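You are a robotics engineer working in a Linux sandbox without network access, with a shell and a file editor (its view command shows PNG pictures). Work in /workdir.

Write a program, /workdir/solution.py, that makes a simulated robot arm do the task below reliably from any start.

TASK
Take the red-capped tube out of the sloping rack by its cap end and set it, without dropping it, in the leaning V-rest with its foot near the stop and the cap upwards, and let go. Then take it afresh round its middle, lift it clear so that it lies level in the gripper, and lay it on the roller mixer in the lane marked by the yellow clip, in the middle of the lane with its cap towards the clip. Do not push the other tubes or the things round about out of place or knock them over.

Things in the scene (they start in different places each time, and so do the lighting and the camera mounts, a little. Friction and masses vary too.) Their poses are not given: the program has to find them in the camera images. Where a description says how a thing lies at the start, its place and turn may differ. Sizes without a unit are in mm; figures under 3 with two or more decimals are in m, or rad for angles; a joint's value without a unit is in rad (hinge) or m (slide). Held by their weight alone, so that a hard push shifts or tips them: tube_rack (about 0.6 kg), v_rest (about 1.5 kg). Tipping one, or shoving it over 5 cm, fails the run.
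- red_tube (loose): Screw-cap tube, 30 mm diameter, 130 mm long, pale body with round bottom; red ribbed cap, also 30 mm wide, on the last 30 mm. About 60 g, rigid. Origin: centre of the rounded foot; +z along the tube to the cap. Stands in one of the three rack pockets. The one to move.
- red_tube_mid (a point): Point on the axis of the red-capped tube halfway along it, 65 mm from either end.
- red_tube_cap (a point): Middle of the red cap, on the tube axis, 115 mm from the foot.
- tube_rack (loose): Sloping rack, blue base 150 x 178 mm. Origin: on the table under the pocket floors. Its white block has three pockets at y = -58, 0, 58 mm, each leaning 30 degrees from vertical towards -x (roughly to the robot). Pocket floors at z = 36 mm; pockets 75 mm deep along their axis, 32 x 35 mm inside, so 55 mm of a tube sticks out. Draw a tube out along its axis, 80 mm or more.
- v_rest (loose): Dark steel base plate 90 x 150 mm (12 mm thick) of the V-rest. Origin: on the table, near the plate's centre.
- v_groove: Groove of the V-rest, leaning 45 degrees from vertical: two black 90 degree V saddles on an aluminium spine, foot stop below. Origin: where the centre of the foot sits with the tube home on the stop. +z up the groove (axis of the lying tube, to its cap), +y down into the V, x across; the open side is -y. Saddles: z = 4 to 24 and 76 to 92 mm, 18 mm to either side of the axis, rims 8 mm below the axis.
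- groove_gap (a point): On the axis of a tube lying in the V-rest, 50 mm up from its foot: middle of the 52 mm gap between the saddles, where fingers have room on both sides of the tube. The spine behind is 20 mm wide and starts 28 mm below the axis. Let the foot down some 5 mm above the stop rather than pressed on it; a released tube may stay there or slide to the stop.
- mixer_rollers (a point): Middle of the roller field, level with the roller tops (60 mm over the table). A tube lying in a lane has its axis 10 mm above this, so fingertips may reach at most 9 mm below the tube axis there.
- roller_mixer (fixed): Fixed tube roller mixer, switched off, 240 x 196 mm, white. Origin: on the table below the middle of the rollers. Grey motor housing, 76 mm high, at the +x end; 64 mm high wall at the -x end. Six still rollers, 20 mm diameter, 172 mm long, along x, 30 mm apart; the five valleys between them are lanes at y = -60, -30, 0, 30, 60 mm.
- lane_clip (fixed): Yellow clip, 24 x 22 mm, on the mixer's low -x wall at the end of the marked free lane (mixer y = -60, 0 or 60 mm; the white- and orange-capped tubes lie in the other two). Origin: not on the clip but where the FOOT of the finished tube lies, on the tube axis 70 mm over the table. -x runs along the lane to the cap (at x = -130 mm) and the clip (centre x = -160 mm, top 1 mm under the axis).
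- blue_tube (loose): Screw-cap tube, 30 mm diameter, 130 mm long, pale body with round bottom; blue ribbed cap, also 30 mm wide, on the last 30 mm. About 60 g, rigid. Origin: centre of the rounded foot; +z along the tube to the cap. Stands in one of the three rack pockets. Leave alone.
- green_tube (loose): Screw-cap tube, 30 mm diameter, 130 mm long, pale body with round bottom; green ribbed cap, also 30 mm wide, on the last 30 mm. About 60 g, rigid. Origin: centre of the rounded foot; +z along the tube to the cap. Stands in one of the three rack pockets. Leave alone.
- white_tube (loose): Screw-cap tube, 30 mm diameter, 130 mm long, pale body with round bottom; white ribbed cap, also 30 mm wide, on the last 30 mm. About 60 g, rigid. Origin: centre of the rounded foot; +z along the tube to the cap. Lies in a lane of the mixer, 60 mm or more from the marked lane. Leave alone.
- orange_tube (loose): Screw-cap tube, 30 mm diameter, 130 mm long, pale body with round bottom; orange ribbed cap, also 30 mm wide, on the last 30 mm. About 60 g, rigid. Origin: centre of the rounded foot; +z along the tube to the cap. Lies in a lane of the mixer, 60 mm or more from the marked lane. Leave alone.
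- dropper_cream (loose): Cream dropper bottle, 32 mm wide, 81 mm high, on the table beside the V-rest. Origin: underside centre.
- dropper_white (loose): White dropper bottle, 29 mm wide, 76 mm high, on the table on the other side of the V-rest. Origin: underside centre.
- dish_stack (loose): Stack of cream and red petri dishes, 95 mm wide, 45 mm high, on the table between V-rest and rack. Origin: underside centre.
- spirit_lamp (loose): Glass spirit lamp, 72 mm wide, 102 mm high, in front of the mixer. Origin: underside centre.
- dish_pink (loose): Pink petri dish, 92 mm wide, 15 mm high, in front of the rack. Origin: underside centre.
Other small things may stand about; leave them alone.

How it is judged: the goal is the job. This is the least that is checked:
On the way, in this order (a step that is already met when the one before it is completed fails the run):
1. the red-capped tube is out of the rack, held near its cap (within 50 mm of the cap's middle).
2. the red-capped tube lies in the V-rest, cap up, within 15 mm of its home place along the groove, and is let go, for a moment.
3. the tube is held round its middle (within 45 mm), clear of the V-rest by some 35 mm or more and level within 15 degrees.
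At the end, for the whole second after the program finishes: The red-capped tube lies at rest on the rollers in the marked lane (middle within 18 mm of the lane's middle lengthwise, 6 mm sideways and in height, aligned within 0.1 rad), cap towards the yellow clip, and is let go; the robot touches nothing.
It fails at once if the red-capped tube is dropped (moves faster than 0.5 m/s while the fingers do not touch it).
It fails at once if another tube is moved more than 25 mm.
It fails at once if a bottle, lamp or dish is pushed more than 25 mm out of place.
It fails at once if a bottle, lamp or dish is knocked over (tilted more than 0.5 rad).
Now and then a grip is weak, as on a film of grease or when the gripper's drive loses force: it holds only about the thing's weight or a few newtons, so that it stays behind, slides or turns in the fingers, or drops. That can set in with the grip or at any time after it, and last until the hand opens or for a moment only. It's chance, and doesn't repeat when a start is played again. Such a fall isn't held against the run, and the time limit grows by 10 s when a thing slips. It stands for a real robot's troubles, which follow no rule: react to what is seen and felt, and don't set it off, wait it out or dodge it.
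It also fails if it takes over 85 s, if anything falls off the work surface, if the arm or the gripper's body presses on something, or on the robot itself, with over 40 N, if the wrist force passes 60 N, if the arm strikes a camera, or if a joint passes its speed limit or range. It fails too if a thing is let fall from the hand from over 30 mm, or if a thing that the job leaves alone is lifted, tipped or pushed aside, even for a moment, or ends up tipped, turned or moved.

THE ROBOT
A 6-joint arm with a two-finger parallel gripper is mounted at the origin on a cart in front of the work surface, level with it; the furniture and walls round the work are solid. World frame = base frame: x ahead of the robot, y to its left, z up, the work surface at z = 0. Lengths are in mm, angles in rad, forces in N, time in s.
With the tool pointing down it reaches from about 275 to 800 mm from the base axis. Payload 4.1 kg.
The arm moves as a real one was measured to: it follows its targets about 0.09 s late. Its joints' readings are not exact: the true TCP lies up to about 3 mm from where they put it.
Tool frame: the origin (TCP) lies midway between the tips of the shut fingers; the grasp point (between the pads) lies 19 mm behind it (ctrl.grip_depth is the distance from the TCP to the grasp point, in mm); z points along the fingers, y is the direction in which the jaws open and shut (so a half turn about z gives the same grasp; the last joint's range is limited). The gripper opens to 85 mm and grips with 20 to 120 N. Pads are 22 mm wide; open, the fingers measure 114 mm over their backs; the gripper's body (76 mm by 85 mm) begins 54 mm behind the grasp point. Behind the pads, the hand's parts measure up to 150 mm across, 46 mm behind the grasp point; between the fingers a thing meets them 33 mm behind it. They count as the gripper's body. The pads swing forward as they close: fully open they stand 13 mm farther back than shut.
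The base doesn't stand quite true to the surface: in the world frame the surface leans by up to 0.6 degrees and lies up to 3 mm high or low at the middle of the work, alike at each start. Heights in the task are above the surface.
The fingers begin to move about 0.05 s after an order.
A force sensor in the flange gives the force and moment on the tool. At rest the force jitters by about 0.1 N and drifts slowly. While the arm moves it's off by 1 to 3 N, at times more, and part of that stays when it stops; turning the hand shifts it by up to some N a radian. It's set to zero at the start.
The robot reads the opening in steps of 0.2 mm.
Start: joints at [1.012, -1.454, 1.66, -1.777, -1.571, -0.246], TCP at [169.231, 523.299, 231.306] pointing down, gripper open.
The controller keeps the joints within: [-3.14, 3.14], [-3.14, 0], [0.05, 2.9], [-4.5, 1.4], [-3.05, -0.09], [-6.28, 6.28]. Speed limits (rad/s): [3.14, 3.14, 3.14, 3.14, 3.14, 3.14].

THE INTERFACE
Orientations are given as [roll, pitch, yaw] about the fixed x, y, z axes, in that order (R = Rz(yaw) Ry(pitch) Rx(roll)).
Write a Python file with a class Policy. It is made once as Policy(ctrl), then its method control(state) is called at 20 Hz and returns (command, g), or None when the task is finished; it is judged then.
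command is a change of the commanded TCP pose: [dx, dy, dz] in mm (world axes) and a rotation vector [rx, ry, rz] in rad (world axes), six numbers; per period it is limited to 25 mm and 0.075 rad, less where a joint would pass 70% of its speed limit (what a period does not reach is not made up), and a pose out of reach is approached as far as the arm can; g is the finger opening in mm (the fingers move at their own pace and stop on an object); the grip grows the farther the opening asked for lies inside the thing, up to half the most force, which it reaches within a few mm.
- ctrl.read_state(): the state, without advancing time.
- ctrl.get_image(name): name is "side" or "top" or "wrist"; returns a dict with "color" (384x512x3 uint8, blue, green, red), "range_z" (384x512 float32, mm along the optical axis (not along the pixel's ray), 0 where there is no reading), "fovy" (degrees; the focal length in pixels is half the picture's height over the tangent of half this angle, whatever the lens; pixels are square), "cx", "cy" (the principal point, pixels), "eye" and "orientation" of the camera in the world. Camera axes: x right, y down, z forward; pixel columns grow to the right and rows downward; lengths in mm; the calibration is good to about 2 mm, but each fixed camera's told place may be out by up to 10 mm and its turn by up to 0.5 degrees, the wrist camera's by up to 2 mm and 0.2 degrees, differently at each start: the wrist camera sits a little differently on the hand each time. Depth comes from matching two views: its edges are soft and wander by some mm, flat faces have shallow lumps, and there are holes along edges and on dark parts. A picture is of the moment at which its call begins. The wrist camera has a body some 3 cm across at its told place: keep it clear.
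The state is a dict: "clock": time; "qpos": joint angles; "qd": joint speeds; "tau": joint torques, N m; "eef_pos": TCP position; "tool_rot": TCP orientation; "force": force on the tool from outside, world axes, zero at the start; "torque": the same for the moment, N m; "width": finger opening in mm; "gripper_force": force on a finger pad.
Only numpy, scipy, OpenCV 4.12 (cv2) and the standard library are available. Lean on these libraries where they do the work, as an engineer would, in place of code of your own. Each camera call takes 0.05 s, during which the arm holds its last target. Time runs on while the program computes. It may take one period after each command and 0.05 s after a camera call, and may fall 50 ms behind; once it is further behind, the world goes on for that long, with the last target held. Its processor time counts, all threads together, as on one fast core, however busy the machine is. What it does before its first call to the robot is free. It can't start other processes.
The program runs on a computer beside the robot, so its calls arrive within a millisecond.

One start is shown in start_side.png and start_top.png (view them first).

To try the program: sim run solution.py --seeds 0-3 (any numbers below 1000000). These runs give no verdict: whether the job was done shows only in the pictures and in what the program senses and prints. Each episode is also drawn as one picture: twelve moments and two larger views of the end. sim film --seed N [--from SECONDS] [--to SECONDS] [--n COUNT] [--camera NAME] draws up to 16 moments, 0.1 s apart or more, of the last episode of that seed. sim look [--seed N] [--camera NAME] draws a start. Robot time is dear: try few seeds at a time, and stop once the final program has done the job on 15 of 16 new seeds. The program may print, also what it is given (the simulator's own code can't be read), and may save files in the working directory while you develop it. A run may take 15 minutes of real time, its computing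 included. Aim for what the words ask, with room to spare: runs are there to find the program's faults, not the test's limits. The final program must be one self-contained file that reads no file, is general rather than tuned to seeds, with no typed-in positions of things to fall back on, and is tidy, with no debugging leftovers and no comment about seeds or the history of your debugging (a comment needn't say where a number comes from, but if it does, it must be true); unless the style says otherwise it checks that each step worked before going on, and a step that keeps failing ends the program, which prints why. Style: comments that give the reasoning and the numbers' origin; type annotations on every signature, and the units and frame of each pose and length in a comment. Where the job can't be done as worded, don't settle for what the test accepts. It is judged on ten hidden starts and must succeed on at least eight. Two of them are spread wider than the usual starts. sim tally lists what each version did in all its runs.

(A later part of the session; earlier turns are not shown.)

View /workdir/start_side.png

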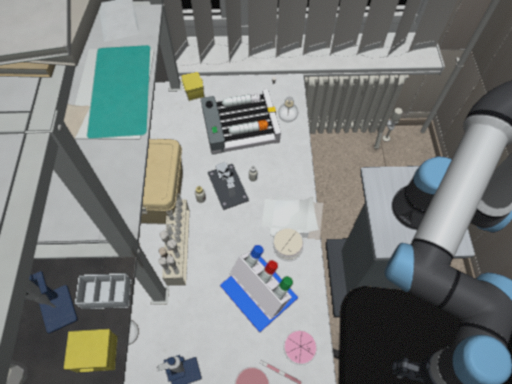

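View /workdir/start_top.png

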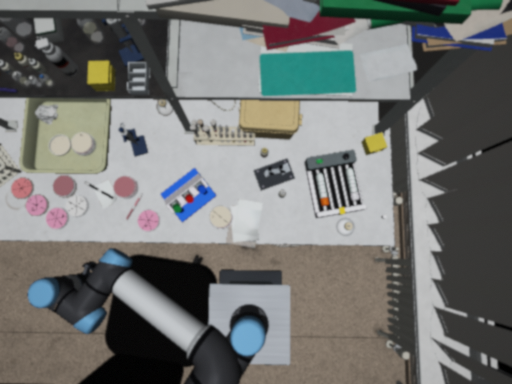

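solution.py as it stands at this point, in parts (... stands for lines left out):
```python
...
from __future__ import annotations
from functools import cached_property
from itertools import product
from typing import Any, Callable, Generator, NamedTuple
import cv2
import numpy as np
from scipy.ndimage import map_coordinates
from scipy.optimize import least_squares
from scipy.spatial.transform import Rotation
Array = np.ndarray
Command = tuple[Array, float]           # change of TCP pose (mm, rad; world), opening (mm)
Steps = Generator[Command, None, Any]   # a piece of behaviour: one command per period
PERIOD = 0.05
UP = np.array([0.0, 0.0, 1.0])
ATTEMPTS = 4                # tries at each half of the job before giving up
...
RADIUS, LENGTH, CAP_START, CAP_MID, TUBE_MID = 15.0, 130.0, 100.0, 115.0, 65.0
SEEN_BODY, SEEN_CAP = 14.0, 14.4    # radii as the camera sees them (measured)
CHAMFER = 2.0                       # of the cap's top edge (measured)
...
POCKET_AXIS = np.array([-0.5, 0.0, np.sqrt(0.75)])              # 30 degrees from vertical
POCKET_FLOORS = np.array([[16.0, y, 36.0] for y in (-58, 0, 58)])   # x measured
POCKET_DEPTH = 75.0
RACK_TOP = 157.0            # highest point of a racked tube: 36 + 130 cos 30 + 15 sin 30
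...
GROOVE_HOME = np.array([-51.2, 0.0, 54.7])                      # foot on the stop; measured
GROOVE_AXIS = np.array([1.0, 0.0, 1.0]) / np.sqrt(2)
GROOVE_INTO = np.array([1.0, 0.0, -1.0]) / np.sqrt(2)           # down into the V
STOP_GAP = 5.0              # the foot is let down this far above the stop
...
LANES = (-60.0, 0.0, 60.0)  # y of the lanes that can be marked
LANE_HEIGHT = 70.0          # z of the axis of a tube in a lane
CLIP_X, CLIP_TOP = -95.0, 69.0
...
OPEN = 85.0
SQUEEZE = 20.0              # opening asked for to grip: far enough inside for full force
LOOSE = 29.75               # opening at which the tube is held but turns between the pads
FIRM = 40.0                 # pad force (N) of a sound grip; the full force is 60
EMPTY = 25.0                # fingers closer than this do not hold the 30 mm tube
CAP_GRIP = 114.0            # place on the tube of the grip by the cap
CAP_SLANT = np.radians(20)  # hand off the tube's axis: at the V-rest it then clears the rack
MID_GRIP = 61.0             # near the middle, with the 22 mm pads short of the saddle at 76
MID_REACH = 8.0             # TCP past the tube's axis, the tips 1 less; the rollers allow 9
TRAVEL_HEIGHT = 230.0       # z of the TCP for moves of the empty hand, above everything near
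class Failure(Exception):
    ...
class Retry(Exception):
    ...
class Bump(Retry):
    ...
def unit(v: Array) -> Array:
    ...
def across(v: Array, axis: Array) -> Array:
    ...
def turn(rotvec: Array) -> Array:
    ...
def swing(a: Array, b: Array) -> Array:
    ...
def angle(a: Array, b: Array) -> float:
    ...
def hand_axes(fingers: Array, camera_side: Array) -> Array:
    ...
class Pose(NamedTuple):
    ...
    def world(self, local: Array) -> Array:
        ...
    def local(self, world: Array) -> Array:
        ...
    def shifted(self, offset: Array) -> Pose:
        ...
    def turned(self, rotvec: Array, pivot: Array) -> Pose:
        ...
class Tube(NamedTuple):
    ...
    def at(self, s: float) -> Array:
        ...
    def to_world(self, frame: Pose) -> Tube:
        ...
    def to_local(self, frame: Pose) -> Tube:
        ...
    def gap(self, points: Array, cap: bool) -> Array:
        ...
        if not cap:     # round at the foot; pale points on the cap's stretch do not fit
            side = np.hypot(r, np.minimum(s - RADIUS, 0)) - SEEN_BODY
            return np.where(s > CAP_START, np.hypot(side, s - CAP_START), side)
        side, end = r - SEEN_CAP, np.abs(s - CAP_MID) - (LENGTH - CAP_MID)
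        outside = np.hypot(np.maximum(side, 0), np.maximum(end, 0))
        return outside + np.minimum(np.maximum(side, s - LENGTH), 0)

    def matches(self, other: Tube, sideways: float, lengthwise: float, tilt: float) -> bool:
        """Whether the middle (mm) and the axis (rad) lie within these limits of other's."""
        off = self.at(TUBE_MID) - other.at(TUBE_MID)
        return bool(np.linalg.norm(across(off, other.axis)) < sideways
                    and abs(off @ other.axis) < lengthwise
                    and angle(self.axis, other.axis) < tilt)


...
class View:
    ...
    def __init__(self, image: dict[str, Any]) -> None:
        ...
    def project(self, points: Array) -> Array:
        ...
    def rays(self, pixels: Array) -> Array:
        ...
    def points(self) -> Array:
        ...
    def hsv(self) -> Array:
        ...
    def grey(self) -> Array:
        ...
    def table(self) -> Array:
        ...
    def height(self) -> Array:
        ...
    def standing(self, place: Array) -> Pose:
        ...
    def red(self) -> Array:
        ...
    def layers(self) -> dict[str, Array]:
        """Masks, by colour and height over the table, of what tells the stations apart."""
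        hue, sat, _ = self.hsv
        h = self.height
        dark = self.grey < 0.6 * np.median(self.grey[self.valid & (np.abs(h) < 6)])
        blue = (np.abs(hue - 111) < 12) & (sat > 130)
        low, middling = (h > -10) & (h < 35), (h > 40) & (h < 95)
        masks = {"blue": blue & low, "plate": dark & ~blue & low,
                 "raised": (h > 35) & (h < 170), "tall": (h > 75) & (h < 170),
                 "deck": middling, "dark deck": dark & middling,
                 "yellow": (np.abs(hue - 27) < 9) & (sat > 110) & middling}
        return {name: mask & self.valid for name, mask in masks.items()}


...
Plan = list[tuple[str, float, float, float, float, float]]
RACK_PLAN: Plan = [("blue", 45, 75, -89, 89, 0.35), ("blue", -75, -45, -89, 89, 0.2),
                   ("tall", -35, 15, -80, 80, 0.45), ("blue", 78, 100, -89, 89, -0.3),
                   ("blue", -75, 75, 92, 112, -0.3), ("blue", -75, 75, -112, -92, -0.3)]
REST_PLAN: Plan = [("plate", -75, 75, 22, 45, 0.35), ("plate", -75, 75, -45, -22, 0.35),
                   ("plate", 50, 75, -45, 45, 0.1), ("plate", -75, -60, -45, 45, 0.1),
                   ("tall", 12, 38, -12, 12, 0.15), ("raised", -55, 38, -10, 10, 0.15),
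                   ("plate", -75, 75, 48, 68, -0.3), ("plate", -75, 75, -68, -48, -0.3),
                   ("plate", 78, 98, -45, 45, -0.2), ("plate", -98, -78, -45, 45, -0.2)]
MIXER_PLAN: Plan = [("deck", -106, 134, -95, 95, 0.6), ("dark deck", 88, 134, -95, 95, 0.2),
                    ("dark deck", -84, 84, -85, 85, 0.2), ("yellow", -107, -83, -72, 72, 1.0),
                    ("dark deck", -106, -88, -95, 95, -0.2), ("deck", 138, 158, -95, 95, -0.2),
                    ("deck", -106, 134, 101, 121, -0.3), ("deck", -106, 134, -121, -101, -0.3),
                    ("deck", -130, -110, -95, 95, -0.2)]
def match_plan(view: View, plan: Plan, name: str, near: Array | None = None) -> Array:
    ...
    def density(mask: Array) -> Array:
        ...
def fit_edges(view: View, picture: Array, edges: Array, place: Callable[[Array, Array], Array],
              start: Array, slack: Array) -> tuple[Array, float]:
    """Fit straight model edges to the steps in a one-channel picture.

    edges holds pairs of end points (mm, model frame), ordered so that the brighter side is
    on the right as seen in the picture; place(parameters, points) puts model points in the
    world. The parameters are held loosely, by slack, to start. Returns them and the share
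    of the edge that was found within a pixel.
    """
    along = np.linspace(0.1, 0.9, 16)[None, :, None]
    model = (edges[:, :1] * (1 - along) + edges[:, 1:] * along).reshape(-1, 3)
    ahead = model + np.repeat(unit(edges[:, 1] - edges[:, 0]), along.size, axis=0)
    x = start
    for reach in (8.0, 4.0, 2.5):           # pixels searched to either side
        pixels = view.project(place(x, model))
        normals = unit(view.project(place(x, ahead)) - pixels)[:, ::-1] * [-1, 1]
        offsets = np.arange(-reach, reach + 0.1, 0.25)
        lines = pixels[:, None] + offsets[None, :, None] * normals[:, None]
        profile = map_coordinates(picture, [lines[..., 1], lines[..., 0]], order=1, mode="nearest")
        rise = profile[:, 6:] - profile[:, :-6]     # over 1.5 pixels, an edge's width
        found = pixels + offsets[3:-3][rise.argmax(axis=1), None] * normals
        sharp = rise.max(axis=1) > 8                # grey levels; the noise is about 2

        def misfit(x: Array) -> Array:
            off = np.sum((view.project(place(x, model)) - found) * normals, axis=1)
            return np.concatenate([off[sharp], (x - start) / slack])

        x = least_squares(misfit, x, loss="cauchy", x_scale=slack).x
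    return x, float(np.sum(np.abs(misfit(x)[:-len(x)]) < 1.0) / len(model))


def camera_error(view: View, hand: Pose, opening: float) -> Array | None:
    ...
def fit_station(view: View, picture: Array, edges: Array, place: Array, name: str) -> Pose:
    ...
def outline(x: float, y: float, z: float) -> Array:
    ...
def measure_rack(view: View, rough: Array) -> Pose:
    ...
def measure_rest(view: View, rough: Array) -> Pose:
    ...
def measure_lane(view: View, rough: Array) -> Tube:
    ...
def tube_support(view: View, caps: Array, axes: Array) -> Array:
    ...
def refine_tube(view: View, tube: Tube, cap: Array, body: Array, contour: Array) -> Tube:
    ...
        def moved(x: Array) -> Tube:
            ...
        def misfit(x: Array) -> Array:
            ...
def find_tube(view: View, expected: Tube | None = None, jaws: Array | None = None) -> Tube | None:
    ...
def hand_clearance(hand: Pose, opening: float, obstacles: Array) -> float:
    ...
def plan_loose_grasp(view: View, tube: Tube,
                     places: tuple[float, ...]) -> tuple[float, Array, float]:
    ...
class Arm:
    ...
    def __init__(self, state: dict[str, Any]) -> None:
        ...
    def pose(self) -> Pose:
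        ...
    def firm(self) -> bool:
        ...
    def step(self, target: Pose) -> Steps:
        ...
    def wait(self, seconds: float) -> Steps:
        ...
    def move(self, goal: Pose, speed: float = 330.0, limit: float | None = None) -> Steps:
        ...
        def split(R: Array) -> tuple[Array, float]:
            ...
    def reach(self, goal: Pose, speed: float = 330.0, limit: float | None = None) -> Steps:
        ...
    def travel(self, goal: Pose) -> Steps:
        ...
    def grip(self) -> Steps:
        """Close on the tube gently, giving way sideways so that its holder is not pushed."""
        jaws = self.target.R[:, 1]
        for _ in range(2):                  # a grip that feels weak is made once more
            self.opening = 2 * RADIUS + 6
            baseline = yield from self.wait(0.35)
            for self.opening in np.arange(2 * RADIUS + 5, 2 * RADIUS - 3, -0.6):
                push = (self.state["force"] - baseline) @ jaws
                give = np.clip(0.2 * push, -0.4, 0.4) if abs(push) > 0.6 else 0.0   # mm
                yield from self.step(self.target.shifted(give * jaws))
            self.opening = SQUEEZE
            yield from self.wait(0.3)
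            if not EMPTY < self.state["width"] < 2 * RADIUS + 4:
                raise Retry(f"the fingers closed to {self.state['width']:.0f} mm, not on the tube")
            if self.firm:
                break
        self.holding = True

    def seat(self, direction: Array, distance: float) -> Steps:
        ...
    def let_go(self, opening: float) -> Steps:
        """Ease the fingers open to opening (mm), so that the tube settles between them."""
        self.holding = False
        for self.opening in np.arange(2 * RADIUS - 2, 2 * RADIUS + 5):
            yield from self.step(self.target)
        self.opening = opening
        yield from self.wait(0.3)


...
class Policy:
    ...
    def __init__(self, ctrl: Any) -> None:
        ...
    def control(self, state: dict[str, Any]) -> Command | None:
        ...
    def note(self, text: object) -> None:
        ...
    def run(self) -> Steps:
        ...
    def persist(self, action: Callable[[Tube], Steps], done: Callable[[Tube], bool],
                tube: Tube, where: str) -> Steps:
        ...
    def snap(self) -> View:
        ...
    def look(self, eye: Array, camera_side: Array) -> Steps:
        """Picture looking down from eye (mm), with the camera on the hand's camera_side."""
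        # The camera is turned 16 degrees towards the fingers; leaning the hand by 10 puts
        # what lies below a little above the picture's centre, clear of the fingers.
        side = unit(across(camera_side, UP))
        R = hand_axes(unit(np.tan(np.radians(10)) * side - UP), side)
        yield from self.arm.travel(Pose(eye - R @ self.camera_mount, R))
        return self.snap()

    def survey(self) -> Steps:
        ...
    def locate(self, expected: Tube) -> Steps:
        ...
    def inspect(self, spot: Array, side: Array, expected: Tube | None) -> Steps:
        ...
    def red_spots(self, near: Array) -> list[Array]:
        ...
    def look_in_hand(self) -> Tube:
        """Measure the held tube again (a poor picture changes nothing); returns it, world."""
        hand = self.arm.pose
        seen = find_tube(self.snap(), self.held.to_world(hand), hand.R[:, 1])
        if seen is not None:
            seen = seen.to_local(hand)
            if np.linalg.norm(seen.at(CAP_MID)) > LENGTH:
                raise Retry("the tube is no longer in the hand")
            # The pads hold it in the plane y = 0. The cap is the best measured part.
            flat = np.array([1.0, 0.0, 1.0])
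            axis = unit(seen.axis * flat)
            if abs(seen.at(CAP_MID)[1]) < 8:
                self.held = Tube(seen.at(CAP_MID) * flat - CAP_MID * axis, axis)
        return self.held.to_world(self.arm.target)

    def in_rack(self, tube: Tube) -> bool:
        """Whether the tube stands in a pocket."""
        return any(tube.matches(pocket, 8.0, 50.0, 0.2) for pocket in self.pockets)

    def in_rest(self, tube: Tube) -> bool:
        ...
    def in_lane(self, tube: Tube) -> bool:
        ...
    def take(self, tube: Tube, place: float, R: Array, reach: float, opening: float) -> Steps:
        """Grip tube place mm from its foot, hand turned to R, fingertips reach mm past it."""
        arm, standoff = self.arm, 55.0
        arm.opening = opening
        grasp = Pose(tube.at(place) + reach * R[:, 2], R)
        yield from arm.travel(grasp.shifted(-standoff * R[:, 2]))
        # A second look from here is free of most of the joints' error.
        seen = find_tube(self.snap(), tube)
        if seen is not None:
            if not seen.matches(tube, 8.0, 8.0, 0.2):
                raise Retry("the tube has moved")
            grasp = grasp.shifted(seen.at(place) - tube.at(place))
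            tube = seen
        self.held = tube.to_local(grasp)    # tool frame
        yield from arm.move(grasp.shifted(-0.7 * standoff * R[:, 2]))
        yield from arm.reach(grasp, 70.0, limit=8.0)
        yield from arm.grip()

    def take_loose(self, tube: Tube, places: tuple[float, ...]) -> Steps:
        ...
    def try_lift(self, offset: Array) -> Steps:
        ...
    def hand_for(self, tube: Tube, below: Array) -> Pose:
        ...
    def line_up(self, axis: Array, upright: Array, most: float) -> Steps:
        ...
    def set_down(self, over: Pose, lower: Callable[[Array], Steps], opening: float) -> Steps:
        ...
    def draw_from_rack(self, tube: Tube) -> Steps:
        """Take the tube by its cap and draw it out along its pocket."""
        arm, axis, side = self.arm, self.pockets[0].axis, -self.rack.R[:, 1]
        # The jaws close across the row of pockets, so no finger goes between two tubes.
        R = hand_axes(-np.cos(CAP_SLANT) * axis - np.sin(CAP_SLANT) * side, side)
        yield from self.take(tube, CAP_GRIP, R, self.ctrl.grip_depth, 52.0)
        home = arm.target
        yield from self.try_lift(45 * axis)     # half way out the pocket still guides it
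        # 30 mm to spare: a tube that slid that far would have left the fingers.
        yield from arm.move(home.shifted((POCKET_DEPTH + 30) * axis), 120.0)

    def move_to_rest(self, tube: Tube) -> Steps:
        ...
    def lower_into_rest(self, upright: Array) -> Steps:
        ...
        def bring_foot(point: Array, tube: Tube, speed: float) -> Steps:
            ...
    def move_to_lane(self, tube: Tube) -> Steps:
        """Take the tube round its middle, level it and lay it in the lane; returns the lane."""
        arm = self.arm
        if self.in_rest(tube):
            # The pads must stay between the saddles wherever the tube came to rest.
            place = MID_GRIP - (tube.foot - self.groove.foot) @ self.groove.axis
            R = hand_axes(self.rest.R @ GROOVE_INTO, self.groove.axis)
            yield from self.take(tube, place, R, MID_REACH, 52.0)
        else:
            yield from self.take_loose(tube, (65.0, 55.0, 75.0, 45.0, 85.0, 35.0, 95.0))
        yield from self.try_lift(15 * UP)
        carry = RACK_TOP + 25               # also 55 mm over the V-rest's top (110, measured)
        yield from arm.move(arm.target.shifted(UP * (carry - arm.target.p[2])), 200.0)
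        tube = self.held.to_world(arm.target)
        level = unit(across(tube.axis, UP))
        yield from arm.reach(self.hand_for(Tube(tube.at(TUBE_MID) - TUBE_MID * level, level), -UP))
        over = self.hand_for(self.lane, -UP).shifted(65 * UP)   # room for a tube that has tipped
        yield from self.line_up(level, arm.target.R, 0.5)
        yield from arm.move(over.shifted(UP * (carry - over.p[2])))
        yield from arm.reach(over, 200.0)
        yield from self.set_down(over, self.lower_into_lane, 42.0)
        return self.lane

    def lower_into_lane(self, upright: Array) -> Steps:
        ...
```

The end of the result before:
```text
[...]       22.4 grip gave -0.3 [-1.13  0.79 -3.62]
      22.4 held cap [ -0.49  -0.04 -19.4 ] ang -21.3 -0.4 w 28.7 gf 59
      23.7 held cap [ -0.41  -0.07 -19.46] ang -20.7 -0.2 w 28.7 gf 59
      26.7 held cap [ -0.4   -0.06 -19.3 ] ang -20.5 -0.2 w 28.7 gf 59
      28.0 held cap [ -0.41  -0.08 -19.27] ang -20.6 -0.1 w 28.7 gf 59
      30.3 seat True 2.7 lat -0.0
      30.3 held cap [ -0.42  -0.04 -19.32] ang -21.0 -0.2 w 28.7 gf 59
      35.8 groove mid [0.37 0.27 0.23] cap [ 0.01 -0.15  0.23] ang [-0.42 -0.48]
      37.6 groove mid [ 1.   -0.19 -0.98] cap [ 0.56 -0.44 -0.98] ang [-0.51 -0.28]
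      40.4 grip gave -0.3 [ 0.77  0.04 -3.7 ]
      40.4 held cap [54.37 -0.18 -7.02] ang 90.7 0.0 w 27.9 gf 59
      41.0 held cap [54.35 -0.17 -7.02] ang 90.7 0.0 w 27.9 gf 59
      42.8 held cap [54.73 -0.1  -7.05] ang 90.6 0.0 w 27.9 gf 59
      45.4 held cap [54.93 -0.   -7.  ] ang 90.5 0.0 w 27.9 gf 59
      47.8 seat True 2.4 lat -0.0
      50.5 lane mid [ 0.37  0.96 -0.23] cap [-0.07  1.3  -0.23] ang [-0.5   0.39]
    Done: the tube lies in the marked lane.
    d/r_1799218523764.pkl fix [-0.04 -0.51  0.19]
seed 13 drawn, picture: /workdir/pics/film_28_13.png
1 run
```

```bash
cd /workdir; python3 - <<'E'
s=open('solution.py').read()
def rep(a,b):
    global s
    assert a in s,a
    s=s.replace(a,b)
rep('''    def matches(self, other: Tube, sideways: float, lengthwise: float, tilt: float) -> bool:
        """Whether the middle (mm) and the axis (rad) lie within these limits of other's."""
        off = self.at(TUBE_MID) - other.at(TUBE_MID)''','''    def matches(self, other: Tube, sideways: float, lengthwise: float, tilt: float,
                place: float = TUBE_MID) -> bool:
        """Whether a place on it (mm) and its axis (rad) lie within these limits of other's."""
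        off = self.at(place) - other.at(place)''')
rep('''        """Whether the tube stands in a pocket."""
        return any(tube.matches(pocket, 8.0, 50.0, 0.2) for pocket in self.pockets)''','''        """Whether the tube stands in a pocket, judged by the cap, as little else shows."""
        return any(tube.matches(pocket, 8.0, 40.0, 0.45, CAP_MID) for pocket in self.pockets)''')
rep("seen.matches(tube, 8.0, 8.0, 0.2)","seen.matches(tube, 8.0, 8.0, 0.3, place)")
rep('''            tube = seen
        self.held = tube.to_local(grasp)    # tool frame''','''            tube = Tube(seen.at(place) - place * tube.axis, tube.axis)
        self.held = tube.to_local(grasp)''')
rep('''        yield from self.take(tube, CAP_GRIP, R,''','''        tube = Tube(tube.at(CAP_MID) - CAP_MID * axis, axis)    # the pocket sets its lean
        yield from self.take(tube, CAP_GRIP, R,''')
rep('''        yield from self.arm.travel(Pose(eye - R @ self.camera_mount, R))''','''        tcp = eye - R @ self.camera_mount
        radius = np.hypot(*tcp[:2])
        tcp[:2] *= np.clip(radius, 310.0, 730.0) / radius   # well inside the arm's reach
        yield from self.arm.travel(Pose(tcp, R))''')
rep('''        for self.opening in np.arange(2 * RADIUS - 2, 2 * RADIUS + 5):
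            yield from self.step(self.target)
        self.opening = opening
''','''        while self.opening < 2 * RADIUS + 4:
            self.opening = max(self.opening + 1, 2 * RADIUS - 2)
            yield from self.step(self.target)
        self.opening = max(self.opening, opening)
''')
rep('''            for self.opening in np.arange(2 * RADIUS + 5, 2 * RADIUS - 3, -0.6):
''','''            while self.opening > 2 * RADIUS - 2.5:
                self.opening -= 0.6
''')
rep('''            if np.linalg.norm(seen.at(CAP_MID)) > LENGTH:
                raise''','''            between_pads = np.linalg.norm(across(seen.foot, seen.axis)) < 40 and \\
                np.linalg.norm(seen.at(CAP_MID)) < LENGTH
            if not between_pads and not self.arm.firm:
                raise''')
rep("if abs(seen.at(CAP_MID)[1]) < 8:","if between_pads and abs(seen.at(CAP_MID)[1]) < 8:")
rep('''np.linalg.norm(across(seen.foot, seen.axis)) < 40 and \\
                np.linalg.norm(seen.at(CAP_MID)) < LENGTH''','''(np.linalg.norm(across(seen.foot, seen.axis)) < 40
                            and np.linalg.norm(seen.at(CAP_MID)) < LENGTH)''')
rep("(sat > 110) & middling","(sat > 90) & middling")
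rep("# also 55 mm over the V-rest's top (110, measured)","# a level tube also clears the V-rest by 60 mm")
rep("# grey levels; the noise is about 2","# grey levels, above the noise")
open('solution.py','w').write(s)
E
cat > t8.py <<'E'
import pickle,glob,numpy as np
np.set_printoptions(precision=2,suppress=True)
Q=np.array([s['qpos'] for f in glob.glob('d/r_*') for s,o in pickle.load(open(f,'rb'))['st']]); print(Q.min(0),Q.max(0))
L=pickle.load(open('d/r_1799218523767.pkl','rb'))
for s,o in L['st']:
    if 41<s['clock']<42.5: print(round(s['clock'],2),s['eef_pos'],s['force'],round(s['width'],1))
E
python3 t8.py; awk 'length>100' solution.py; wc -l solution.py; sed -n '/^class Arm/,$p' solution.py
```

```text
[-0.87 -1.89  0.75 -3.03 -2.2  -3.83] [ 1.01 -0.81  2.28 -0.72 -0.82  4.55]
41.01 [ 581.24 -251.83   71.33] [ 0.53 -0.17 -0.46] 27.9
41.06 [ 581.25 -251.83   69.74] [ 0.99 -0.14 -0.47] 27.9
41.11 [ 581.23 -251.84   68.27] [ 0.54 -0.25 -0.7 ] 27.9
41.16 [ 581.24 -251.83   66.94] [ 0.92 -0.36 -0.29] 27.9
41.21 [ 581.21 -251.82   65.76] [ 1.14 -0.41 -0.7 ] 27.9
41.26 [ 581.21 -251.81   64.83] [ 1.3  -0.29 -0.31] 27.9
41.31 [ 581.21 -251.81   64.17] [ 1.44 -0.02  0.26] 27.9
41.36 [ 581.21 -251.81   63.81] [ 1.48 -0.12  0.13] 27.9
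41.41 [ 581.21 -251.82   63.67] [ 1.8  -0.09  0.05] 27.9
41.46 [ 581.24 -251.82   63.65] [ 1.83 -0.32  0.05] 27.9
41.51 [ 581.24 -251.81   63.64] [1.82 0.07 0.02] 27.9
41.56 [ 581.23 -251.82   63.64] [ 1.4  -0.08 -0.17] 27.9
41.61 [ 581.23 -251.85   63.65] [1.57 0.01 0.02] 27.9
41.66 [ 581.23 -251.82   63.65] [ 1.4  -0.31 -0.14] 27.9
41.71 [ 581.24 -251.84   63.63] [ 1.34 -0.13  0.4 ] 27.9
41.76 [ 581.27 -251.82   63.5 ] [ 1.64 -0.04  0.3 ] 27.9
41.81 [ 581.27 -251.85   63.27] [0.26 0.34 1.24] 27.9
41.86 [ 581.27 -251.85   63.05] [-1.39  1.31  5.47] 27.9
41.91 [ 581.3  -251.85   63.03] [-2.62  1.74  7.07] 27.9
41.96 [ 581.27 -251.84   63.14] [-0.35  0.96  2.45] 27.9
42.01 [ 581.27 -251.83   63.18] [0.11 0.26 1.59] 27.9
42.06 [ 581.29 -251.82   63.17] [0.92 0.16 0.04] 29.1
42.11 [ 581.25 -251.83   63.11] [ 0.68 -0.05  0.14] 29.9
42.16 [ 581.27 -251.84   63.11] [0.67 0.07 0.52] 30.9
42.21 [ 581.29 -251.89   63.15] [ 0.74 -0.19  0.95] 32.0
42.26 [ 581.29 -251.86   63.15] [0.4  0.17 0.29] 33.0
42.31 [ 581.27 -251.87   63.13] [ 0.72 -0.02  0.36] 34.0
42.36 [ 581.29 -251.85   63.15] [ 0.58 -0.06  0.74] 40.0
42.41 [ 581.29 -251.87   63.14] [0.69 0.26 0.62] 42.0
42.46 [ 581.29 -251.88   63.16] [0.61 0.08 0.54] 42.0
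1088 solution.py
class Arm:
    """Motions, as generators of commands; keeps track of the commanded pose."""

    def __init__(self, state: dict[str, Any]) -> None:
        self.state = state
        self.target = self.pose     # commanded TCP pose
        self.opening = OPEN         # commanded opening, mm
        self.holding = False

    @property
    def pose(self) -> Pose:
        """TCP pose by the joints' readings."""
        return Pose(np.array(self.state["eef_pos"], float),
                    Rotation.from_euler("xyz", self.state["tool_rot"]).as_matrix())

    @property
    def firm(self) -> bool:
        """Whether the pads press as hard as they were asked to."""
        return self.state["gripper_force"] > FIRM

    def step(self, target: Pose) -> Steps:
        """Command target for one period."""
        change = np.concatenate([target.p - self.target.p,
                                 Rotation.from_matrix(target.R @ self.target.R.T).as_rotvec()])
        self.target = target
        yield change, self.opening
        if self.holding and self.state["width"] < EMPTY:
            raise Retry("the tube slipped out of the fingers")

    def wait(self, seconds: float) -> Steps:
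        """Hold still; returns the mean force (N, world) over the last 0.15 s."""
        forces = []
        for _ in range(round(seconds / PERIOD)):
            yield from self.step(self.target)
            forces.append(self.state["force"])
        return np.mean(forces[-3:], axis=0)

    def move(self, goal: Pose, speed: float = 330.0, limit: float | None = None) -> Steps:
        """Go straight to goal at up to speed (mm/s), giving up if the force rises by limit (N).

        Lean and spin are blended separately, so the fingers keep pointing down during a
        half turn, and the spin can go whichever way the last joint has room for.
        """
        def split(R: Array) -> tuple[Array, float]:
            lean = swing(-UP, R[:, 2])
            x = turn(-lean) @ R[:, 0]
            return lean, float(np.arctan2(x[1], x[0]))

        start, baseline = self.target, np.array(self.state["force"])
        (lean0, yaw0), (lean1, yaw1) = split(start.R), split(goal.R)
        spin = (yaw1 - yaw0 + np.pi) % (2 * np.pi) - np.pi
        if abs(self.state["qpos"][5] - spin) > 5.0:     # range 6.28, less the base's turn
            spin -= np.sign(spin) * 2 * np.pi
        distance = np.linalg.norm(goal.p - start.p)
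        # The blend peaks at 1.5 times its mean rate; 1.4 rad/s is within the 0.075 rad a
        # period, and the square root holds the acceleration to 1 m/s^2.
        seconds = max(1.5 * distance / speed, np.sqrt(6 * distance / 1000),
                      1.5 * np.hypot(spin, np.linalg.norm(lean1 - lean0)) / 1.4, 0.15)
        for t in np.linspace(0, 1, int(seconds / PERIOD) + 2)[1:]:
            u = t * t * (3 - 2 * t)
            yaw = yaw0 + u * spin
            R = turn(lean0 + u * (lean1 - lean0)) @ hand_axes(
                -UP, np.array([np.cos(yaw), np.sin(yaw), 0.0]))
            yield from self.step(Pose(start.p + u * (goal.p - start.p), R))
            if limit is not None and np.linalg.norm(self.state["force"] - baseline) > limit:
                yield from self.step(self.pose)
                raise Bump("the hand or the tube met something on its way")

    def reach(self, goal: Pose, speed: float = 330.0, limit: float | None = None) -> Steps:
        """Move to goal, come to rest, and make up anything that the controller clipped."""
        for _ in range(3):
            yield from self.move(goal, speed, limit)
            yield from self.wait(0.2)       # the arm lags by 0.09 s
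            here = self.pose
            if (np.linalg.norm(here.p - goal.p) < 1.0
                    and Rotation.from_matrix(here.R @ goal.R.T).magnitude() < 0.01):
                return
            yield from self.wait(0.2)
            self.target = self.pose
        raise Failure(f"the arm cannot reach {goal.p.round()}")

    def travel(self, goal: Pose) -> Steps:
        """Take the empty hand to goal, crossing the bench at a safe height."""
        if self.target.p[2] < TRAVEL_HEIGHT - 25:
            yield from self.move(self.target.shifted(UP * (TRAVEL_HEIGHT - self.target.p[2])))
        if goal.p[2] < TRAVEL_HEIGHT - 25:
            yield from self.move(goal.shifted(UP * (TRAVEL_HEIGHT - goal.p[2])))
        yield from self.reach(goal)

    def grip(self) -> Steps:
        """Close on the tube gently, giving way sideways so that its holder is not pushed."""
        jaws = self.target.R[:, 1]
        for _ in range(2):                  # a grip that feels weak is made once more
            self.opening = 2 * RADIUS + 6
            baseline = yield from self.wait(0.35)
            while self.opening > 2 * RADIUS - 2.5:
                self.opening -= 0.6
                push = (self.state["force"] - baseline) @ jaws
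                give = np.clip(0.2 * push, -0.4, 0.4) if abs(push) > 0.6 else 0.0   # mm
                yield from self.step(self.target.shifted(give * jaws))
            self.opening = SQUEEZE
            yield from self.wait(0.3)
            if not EMPTY < self.state["width"] < 2 * RADIUS + 4:
                raise Retry(f"the fingers closed to {self.state['width']:.0f} mm, not on the tube")
            if self.firm:
                break
        self.holding = True

    def seat(self, direction: Array, distance: float) -> Steps:
        """Creep along direction until the tube rests in a V, at most distance (mm).

        A push along the jaws means that only one flank touches, so the hand gives way to it.
        Returns whether contact was felt.
        """
        baseline = yield from self.wait(0.15)
        jaws = self.target.R[:, 1]
        for _ in range(round(distance / 0.3)):      # 6 mm/s: the lag overshoots by under 1 mm
            force = self.state["force"] - baseline
            if -force @ direction > 2.5:            # above the sensor's error when creeping
                yield from self.step(self.target.shifted(-0.6 * direction))
                return True
            push = force @ jaws
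            give = np.clip(0.2 * push, -0.4, 0.4) if abs(push) > 1.0 else 0.0
            yield from self.step(self.target.shifted(0.3 * direction + give * jaws))
        return False

    def let_go(self, opening: float) -> Steps:
        """Ease the fingers open to opening (mm), so that the tube settles between them."""
        self.holding = False
        while self.opening < 2 * RADIUS + 4:
            self.opening = max(self.opening + 1, 2 * RADIUS - 2)
            yield from self.step(self.target)
        self.opening = max(self.opening, opening)
        yield from self.wait(0.3)


# ----------------------------------------------------------------------------- the job

class Policy:
    """Runs the job as one generator, resumed once a control period."""

    camera_mount: Array     # told place of the wrist camera; mm, tool frame
    rack: Pose
    rest: Pose
    pockets: list[Tube]     # a tube in each pocket, world
    groove: Tube            # the tube at home in the V-rest, world
    lane: Tube              # the finished tube, world
    held: Tube              # the tube in the hand, tool frame
    view: View              # the latest picture of the loose tube and what is round it

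    def __init__(self, ctrl: Any) -> None:
        self.ctrl = ctrl
        self.arm = Arm(ctrl.read_state())
        self.parked = self.arm.pose     # from here the arm hides nothing from the cameras
        self.camera_fix = np.zeros(3)   # true less told wrist camera place; mm, tool frame
        self.steps = self.run()

    def control(self, state: dict[str, Any]) -> Command | None:
        """The next command, or None when the job is over."""
        self.arm.state = state
        try:
            return next(self.steps, None)
        except Failure as failure:
            print(f"Stopped: {failure}")
            return None

    def note(self, text: object) -> None:
        """Report something that did not go as planned."""
        print(f"{self.arm.state['clock']:.1f} s: {text}")

    def run(self) -> Steps:
        """The whole job."""
        tube = yield from self.survey()
        tube = yield from self.persist(self.move_to_rest, self.in_rest, tube, "in the V-rest")
        yield from self.persist(self.move_to_lane, self.in_lane, tube, "in the lane")
        print("Done: the tube lies in the marked lane.")

    def persist(self, action: Callable[[Tube], Steps], done: Callable[[Tube], bool],
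                tube: Tube, where: str) -> Steps:
        """Repeat action until a look at the released tube satisfies done; returns the tube."""
        arm = self.arm
        for _ in range(ATTEMPTS):
            try:
                expected = yield from action(tube)
            except Retry as trouble:
                # Here the tube has either left the hand or rests where it was taken from.
                self.note(trouble)
                expected = tube
                if arm.holding and np.linalg.norm(arm.target.p - tube.at(TUBE_MID)) > 100:
                    expected = Tube(self.held.to_world(arm.pose).foot * [1, 1, 0], tube.axis)
                yield from arm.let_go(42.0)
                yield from arm.move(arm.target.shifted(-45 * arm.target.R[:, 2]), 150.0)
            tube = yield from self.locate(expected)
            if done(tube):
                return tube
            self.note(f"the tube is not {where} yet")
        raise Failure(f"the tube is not {where} after {ATTEMPTS} attempts")

    # Looking

    def snap(self) -> View:
        """A wrist picture, with the camera's place corrected."""
        view = View(self.ctrl.get_image("wrist"))
        view.camera = view.camera.shifted(self.arm.pose.R @ self.camera_fix)
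        return view

    def look(self, eye: Array, camera_side: Array) -> Steps:
        """Picture looking down from eye (mm), with the camera on the hand's camera_side."""
        # The camera is turned 16 degrees towards the fingers; leaning the hand by 10 puts
        # what lies below a little above the picture's centre, clear of the fingers.
        side = unit(across(camera_side, UP))
        R = hand_axes(unit(np.tan(np.radians(10)) * side - UP), side)
        tcp = eye - R @ self.camera_mount
        radius = np.hypot(*tcp[:2])
        tcp[:2] *= np.clip(radius, 310.0, 730.0) / radius   # well inside the arm's reach
        yield from self.arm.travel(Pose(tcp, R))
        return self.snap()

    def survey(self) -> Steps:
        """Measure the mixer, the V-rest and the rack; returns the tube."""
        self.camera_mount = self.arm.pose.local(self.snap().camera.p)
        top = View(self.ctrl.get_image("top"))
        mixer = match_plan(top, MIXER_PLAN, "mixer")
        rest = match_plan(top, REST_PLAN, "V-rest")
        rack = match_plan(top, RACK_PLAN, "rack")
        shots, errors = [], []
        # Each is seen from as near as shows it whole (camera position, mm, in its own frame),
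        # the V-rest and the rack with the hand turned as it will be to work there. Over the
        # rack the camera stands towards the caps, so that none is behind a finger.
        for place, eye, side in ((mixer, (0, 0, 400), (0, -1, 0)), (rest, (0, 0, 370), (-1, 0, 0)),
                                 (rack, (-25, 5, 390), (0, -1, 0))):
            R = turn(UP * place[2])
            view = yield from self.look(np.append(place[:2], 0.0) + R @ eye, R @ side)
            shots.append((view, self.arm.pose))
            error = camera_error(view, self.arm.pose, self.arm.state["width"])
            if error is not None:
                errors.append(error)
        if errors:      # otherwise the told place stands; it is good to 2 mm
            self.camera_fix = np.median(errors, axis=0)
        for view, hand in shots:
            view.camera = view.camera.shifted(hand.R @ self.camera_fix)
        self.lane = measure_lane(shots[0][0], mixer)
        self.rest = measure_rest(shots[1][0], rest)
        self.rack = measure_rack(shots[2][0], rack)
        self.groove = Tube(GROOVE_HOME, GROOVE_AXIS).to_world(self.rest)
        self.pockets = [Tube(floor, POCKET_AXIS).to_world(self.rack) for floor in POCKET_FLOORS]
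        self.view = shots[2][0]
        for pocket in self.pockets:
            tube = find_tube(self.view, pocket)
            if tube is not None and self.in_rack(tube):
                return tube
        raise Failure("there is no red-capped tube in the rack")

    def locate(self, expected: Tube) -> Steps:
        """Find the released tube: where expected, else wherever a fixed camera sees red."""
        self.arm.opening = OPEN
        side = self.arm.target.R[:, 0]
        if self.in_rest(expected):          # turn the hand now for the next grasp
            side = expected.axis
        tube = yield from self.inspect(expected.at(TUBE_MID + 15), side, expected)
        for park in (False, True):
            if tube is not None:
                break
            if park:
                yield from self.arm.travel(self.parked)
            for spot in self.red_spots(expected.foot)[:2]:
                tube = yield from self.inspect(spot, side, None)
                if tube is not None:
                    break
        if tube is None:
            raise Failure("the tube is nowhere to be seen at rest within reach")
        return tube

    def inspect(self, spot: Array, side: Array, expected: Tube | None) -> Steps:
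        """Look down at spot (mm); returns the tube once it is seen well and at rest, or None."""
        for _ in range(3):
            self.view = yield from self.look(np.append(spot[:2], max(spot[2] + 300, 390)), side)
            tube = find_tube(self.view, expected)
            if tube is None or (expected is not None and tube.matches(expected, 5.0, 12.0, 0.15)):
                return tube
            for _ in range(10):             # a fallen tube may still be rolling
                yield from self.arm.wait(0.3)
                self.view, before = self.snap(), tube
                tube = find_tube(self.view, before)
                if tube is None:            # it has rolled out of the picture
                    return None
                if tube.matches(before, 1.5, 3.0, 0.06):
                    break
            if np.linalg.norm((tube.at(TUBE_MID) - spot)[:2]) < 70:
                return tube
            spot = tube.at(TUBE_MID)        # from right above, the room round it shows too
        return tube

    def red_spots(self, near: Array) -> list[Array]:
        """Red patches on the bench within reach (mm), nearest to near first."""
        spots: list[Array] = []
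        for name in ("top", "side"):
            view = View(self.ctrl.get_image(name))
            mask = view.red & view.valid & (np.abs(view.points[..., 2] - 70) < 100)
            count, labels = cv2.connectedComponents(mask.astype(np.uint8))
            for label in range(1, count):
                patch = view.points[labels == label]    # a whole cap covers 30 to 100 pixels
                spot = np.median(patch, axis=0)
                if (8 < len(patch) < 300 and 275 < np.hypot(*spot[:2]) < 800
                        and all(np.linalg.norm(spot - other) > 80 for other in spots)):
                    spots.append(spot)
        return sorted(spots, key=lambda spot: np.linalg.norm(spot - near))

    def look_in_hand(self) -> Tube:
        """Measure the held tube again (a poor picture changes nothing); returns it, world."""
        hand = self.arm.pose
        seen = find_tube(self.snap(), self.held.to_world(hand), hand.R[:, 1])
        if seen is not None:
            seen = seen.to_local(hand)
            between_pads = (np.linalg.norm(across(seen.foot, seen.axis)) < 40
                            and np.linalg.norm(seen.at(CAP_MID)) < LENGTH)
            if not between_pads and not self.arm.firm:
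                raise Retry("the tube is no longer in the hand")
            # The pads hold it in the plane y = 0. The cap is the best measured part.
            flat = np.array([1.0, 0.0, 1.0])
            axis = unit(seen.axis * flat)
            if between_pads and abs(seen.at(CAP_MID)[1]) < 8:
                self.held = Tube(seen.at(CAP_MID) * flat - CAP_MID * axis, axis)
        return self.held.to_world(self.arm.target)

    def in_rack(self, tube: Tube) -> bool:
        """Whether the tube stands in a pocket, judged by the cap, as little else shows."""
        return any(tube.matches(pocket, 8.0, 40.0, 0.45, CAP_MID) for pocket in self.pockets)

    def in_rest(self, tube: Tube) -> bool:
        """Whether the tube lies in the V-rest, well within the 15 mm allowed from home."""
        return tube.matches(self.groove, 5.0, 12.0, 0.1)

    def in_lane(self, tube: Tube) -> bool:
        """Whether the tube lies in the middle of the marked lane, cap towards the clip."""
        return tube.matches(self.lane, 5.0, 12.0, 0.07)

    # Handling

    def take(self, tube: Tube, place: float, R: Array, reach: float, opening: float) -> Steps:
        """Grip tube place mm from its foot, hand turned to R, fingertips reach mm past it."""
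        arm, standoff = self.arm, 55.0
        arm.opening = opening
        grasp = Pose(tube.at(place) + reach * R[:, 2], R)
        yield from arm.travel(grasp.shifted(-standoff * R[:, 2]))
        # A second look from here is free of most of the joints' error.
        seen = find_tube(self.snap(), tube)
        if seen is not None:
            if not seen.matches(tube, 8.0, 8.0, 0.3, place):
                raise Retry("the tube has moved")
            grasp = grasp.shifted(seen.at(place) - tube.at(place))
            tube = Tube(seen.at(place) - place * tube.axis, tube.axis)
        self.held = tube.to_local(grasp)
        yield from arm.move(grasp.shifted(-0.7 * standoff * R[:, 2]))
        yield from arm.reach(grasp, 70.0, limit=8.0)
        yield from arm.grip()

    def take_loose(self, tube: Tube, places: tuple[float, ...]) -> Steps:
        """Grip a fallen tube square on, at the first of places (mm from its foot) with room."""
        place, R, opening = plan_loose_grasp(self.view, tube, places)
        yield from self.take(tube, place, R, MID_REACH, opening)

    def try_lift(self, offset: Array) -> Steps:
        """Lift by offset (mm), no farther than lets a slipping tube be put back as it was."""
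        arm, home = self.arm, self.arm.target
        before = self.look_in_hand()
        try:
            yield from arm.reach(home.shifted(offset), 70.0, limit=12.0)
        except Bump:
            yield from arm.move(home, 50.0)
            raise
        after = self.look_in_hand()
        risen = min((after.at(s) - before.at(s)) @ unit(offset) for s in (RADIUS, CAP_MID))
        if risen < np.linalg.norm(offset) - 4 or not arm.firm:
            yield from arm.reach(home.shifted(offset - max(risen - 2, 0) * unit(offset)),
                                 70.0, limit=12.0)
            raise Retry("the grip is weak")

    def hand_for(self, tube: Tube, below: Array) -> Pose:
        """TCP pose that puts the held tube at tube, with the fingers' side of it to below."""
        towards = np.cross([0.0, 1.0, 0.0], self.held.axis)
        if towards[2] < 0:                  # square to the tube, the way the fingers point
            towards = -towards
        R = hand_axes(tube.axis, below) @ hand_axes(self.held.axis, towards).T
        return Pose(tube.foot - R @ self.held.foot, R)

    def line_up(self, axis: Array, upright: Array, most: float) -> Steps:
        """Turn the hand to bring the held tube along axis; returns the tube, world.

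        The hand stays within most (rad) of the orientation upright, where it has room.
        """
        arm = self.arm
        tube = self.look_in_hand()
        wanted = Rotation.from_matrix(turn(swing(tube.axis, axis)) @ arm.target.R @ upright.T)
        allowed = wanted.as_rotvec() * min(1.0, most / max(wanted.magnitude(), 1e-9))
        change = Rotation.from_matrix(turn(allowed) @ upright @ arm.target.R.T).as_rotvec()
        if np.linalg.norm(change) < 0.02:   # about the camera's error
            return tube
        yield from arm.reach(arm.target.turned(change, tube.at(TUBE_MID)))
        return self.look_in_hand()

    def set_down(self, over: Pose, lower: Callable[[Array], Steps], opening: float) -> Steps:
        """From the pose over, run lower (given the hand's orientation there), then let go.

        A tube that meets something early has moved in the fingers, so it goes up again to
        be measured; it is never let go in the air.
        """
        arm = self.arm
        for _ in range(ATTEMPTS):
            try:
                yield from lower(over.R)
                break
            except Bump as trouble:
                self.note(trouble)
                arm.opening = SQUEEZE
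                yield from arm.wait(0.2)
                yield from arm.reach(arm.target.shifted(UP * (over.p[2] - arm.target.p[2])), 150.0)
        else:
            raise Failure("the tube cannot be set down")
        yield from arm.let_go(opening)
        yield from arm.move(arm.target.shifted(-45 * arm.target.R[:, 2]), 150.0)

    def draw_from_rack(self, tube: Tube) -> Steps:
        """Take the tube by its cap and draw it out along its pocket."""
        arm, axis, side = self.arm, self.pockets[0].axis, -self.rack.R[:, 1]
        # The jaws close across the row of pockets, so no finger goes between two tubes.
        R = hand_axes(-np.cos(CAP_SLANT) * axis - np.sin(CAP_SLANT) * side, side)
        tube = Tube(tube.at(CAP_MID) - CAP_MID * axis, axis)    # the pocket sets its lean
        yield from self.take(tube, CAP_GRIP, R, self.ctrl.grip_depth, 52.0)
        home = arm.target
        yield from self.try_lift(45 * axis)     # half way out the pocket still guides it
        # 30 mm to spare: a tube that slid that far would have left the fingers.
        yield from arm.move(home.shifted((POCKET_DEPTH + 30) * axis), 120.0)

    def move_to_rest(self, tube: Tube) -> Steps:
        """Take the tube by its cap end and leave it in the V-rest; returns where it lies."""
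        arm = self.arm
        if self.in_rack(tube):
            yield from self.draw_from_rack(tube)
        else:
            # As near the cap as there is room; the last places fit between the saddles.
            yield from self.take_loose(tube, (108.0, 100.0, 116.0, 90.0, 80.0, 68.0, 55.0, 42.0))
            yield from self.try_lift(15 * UP)
        laid = Tube(self.groove.at(STOP_GAP), self.groove.axis)
        goal = self.hand_for(laid, self.rest.R @ GROOVE_INTO)
        carry = RACK_TOP + CAP_GRIP         # room for a tube that swings down to hang by its cap
        yield from arm.move(arm.target.shifted(UP * (carry - arm.target.p[2])))
        over = goal.shifted(UP * (carry - 25 - goal.p[2]))  # the V-rest is lower than the rack
        yield from arm.move(over.shifted(25 * UP))
        yield from arm.reach(over)
        yield from self.set_down(over, self.lower_into_rest, 52.0)
        return laid

    def lower_into_rest(self, upright: Array) -> Steps:
        """Seat the round foot in the lower saddle, then tip over a tube that has sagged."""
        arm, groove, into = self.arm, self.groove, self.rest.R @ GROOVE_INTO
        ball = groove.at(STOP_GAP + RADIUS)     # where the centre of the round foot is to sit

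        def bring_foot(point: Array, tube: Tube, speed: float) -> Steps:
            offset = point - tube.at(RADIUS)    # first over the point (mm), then down to it
            yield from arm.move(arm.target.shifted(across(offset, UP)), 100.0, limit=8.0)
            yield from arm.reach(arm.target.shifted(UP * offset[2]), speed, limit=8.0)

        tube = yield from self.line_up(groove.axis, upright, 0.2)
        yield from bring_foot(ball - 3 * into + 25 * UP, tube, 150.0)
        tube = self.look_in_hand()              # it may have sagged further on the way
        if angle(tube.axis, groove.axis) < 0.15:
            yield from bring_foot(ball - 3 * into, tube, 35.0)
            touched = yield from arm.seat(into, 7.0)
        else:   # seen end on, its foot is known less well: feel for the corner at the stop
            ball = groove.at(RADIUS + 1)
            yield from bring_foot(ball + 12 * UP, tube, 35.0)
            touched = yield from arm.seat(-UP, 16.0)
        tube = self.look_in_hand()
        if not touched and np.linalg.norm(tube.at(RADIUS) - ball) > 10:
            raise Bump("the tube's foot is not in the saddle")
        start = arm.target
        pads = start.world([0.0, 0.0, -self.ctrl.grip_depth])
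        lever = tube.at((pads - tube.foot) @ tube.axis) - ball      # from foot to grip
        if -lever @ into < 3:                   # it lies in the upper saddle as well
            return
        # The hand swings round the foot without turning; the tube turns between the pads.
        arm.opening = LOOSE
        baseline = yield from arm.wait(0.25)
        sag = swing(lever, groove.axis)
        for u in np.linspace(0, 1, int(np.linalg.norm(sag) / 0.02) + 2):     # 0.4 rad/s
            yield from arm.step(start.shifted(turn(u * sag) @ lever - lever))
            if np.linalg.norm(arm.state["force"] - baseline) > 10:  # the V-rest weighs 15 N
                raise Bump("the tube does not tip into the groove")
        yield from arm.wait(0.15)

    def move_to_lane(self, tube: Tube) -> Steps:
        """Take the tube round its middle, level it and lay it in the lane; returns the lane."""
        arm = self.arm
        if self.in_rest(tube):
            # The pads must stay between the saddles wherever the tube came to rest.
            place = MID_GRIP - (tube.foot - self.groove.foot) @ self.groove.axis
            R = hand_axes(self.rest.R @ GROOVE_INTO, self.groove.axis)
            yield from self.take(tube, place, R, MID_REACH, 52.0)
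        else:
            yield from self.take_loose(tube, (65.0, 55.0, 75.0, 45.0, 85.0, 35.0, 95.0))
        yield from self.try_lift(15 * UP)
        carry = RACK_TOP + 25               # a level tube also clears the V-rest by 60 mm
        yield from arm.move(arm.target.shifted(UP * (carry - arm.target.p[2])), 200.0)
        tube = self.held.to_world(arm.target)
        level = unit(across(tube.axis, UP))
        yield from arm.reach(self.hand_for(Tube(tube.at(TUBE_MID) - TUBE_MID * level, level), -UP))
        over = self.hand_for(self.lane, -UP).shifted(65 * UP)   # room for a tube that has tipped
        yield from self.line_up(level, arm.target.R, 0.5)
        yield from arm.move(over.shifted(UP * (carry - over.p[2])))
        yield from arm.reach(over, 200.0)
        yield from self.set_down(over, self.lower_into_lane, 42.0)
        return self.lane

    def lower_into_lane(self, upright: Array) -> Steps:
        """Lower the tube onto the rollers, which push level one that still slopes."""
        arm = self.arm
        # Leaning up to 0.5 rad, the hand's body still clears the mixer and the other tubes.
        tube = yield from self.line_up(self.lane.axis, upright, 0.5)
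        place = (arm.target.p - tube.foot) @ tube.axis      # where the tube is held
        goal = arm.target.shifted(self.lane.at(place) - tube.at(place) + 3 * UP)
        if angle(tube.axis, self.lane.axis) < 0.06:
            yield from arm.move(goal.shifted(20 * UP), 120.0, limit=8.0)
            yield from arm.reach(goal, 35.0, limit=8.0)
        else:
            yield from arm.move(goal.shifted(UP * (arm.target.p[2] - goal.p[2])))
            yield from arm.reach(goal, 40.0, limit=25.0)
        if not (yield from arm.seat(-UP, 7.0)):
            if self.look_in_hand().at(TUBE_MID)[2] > self.lane.at(TUBE_MID)[2] + 6:
                raise Bump("the tube has not reached the rollers")
```

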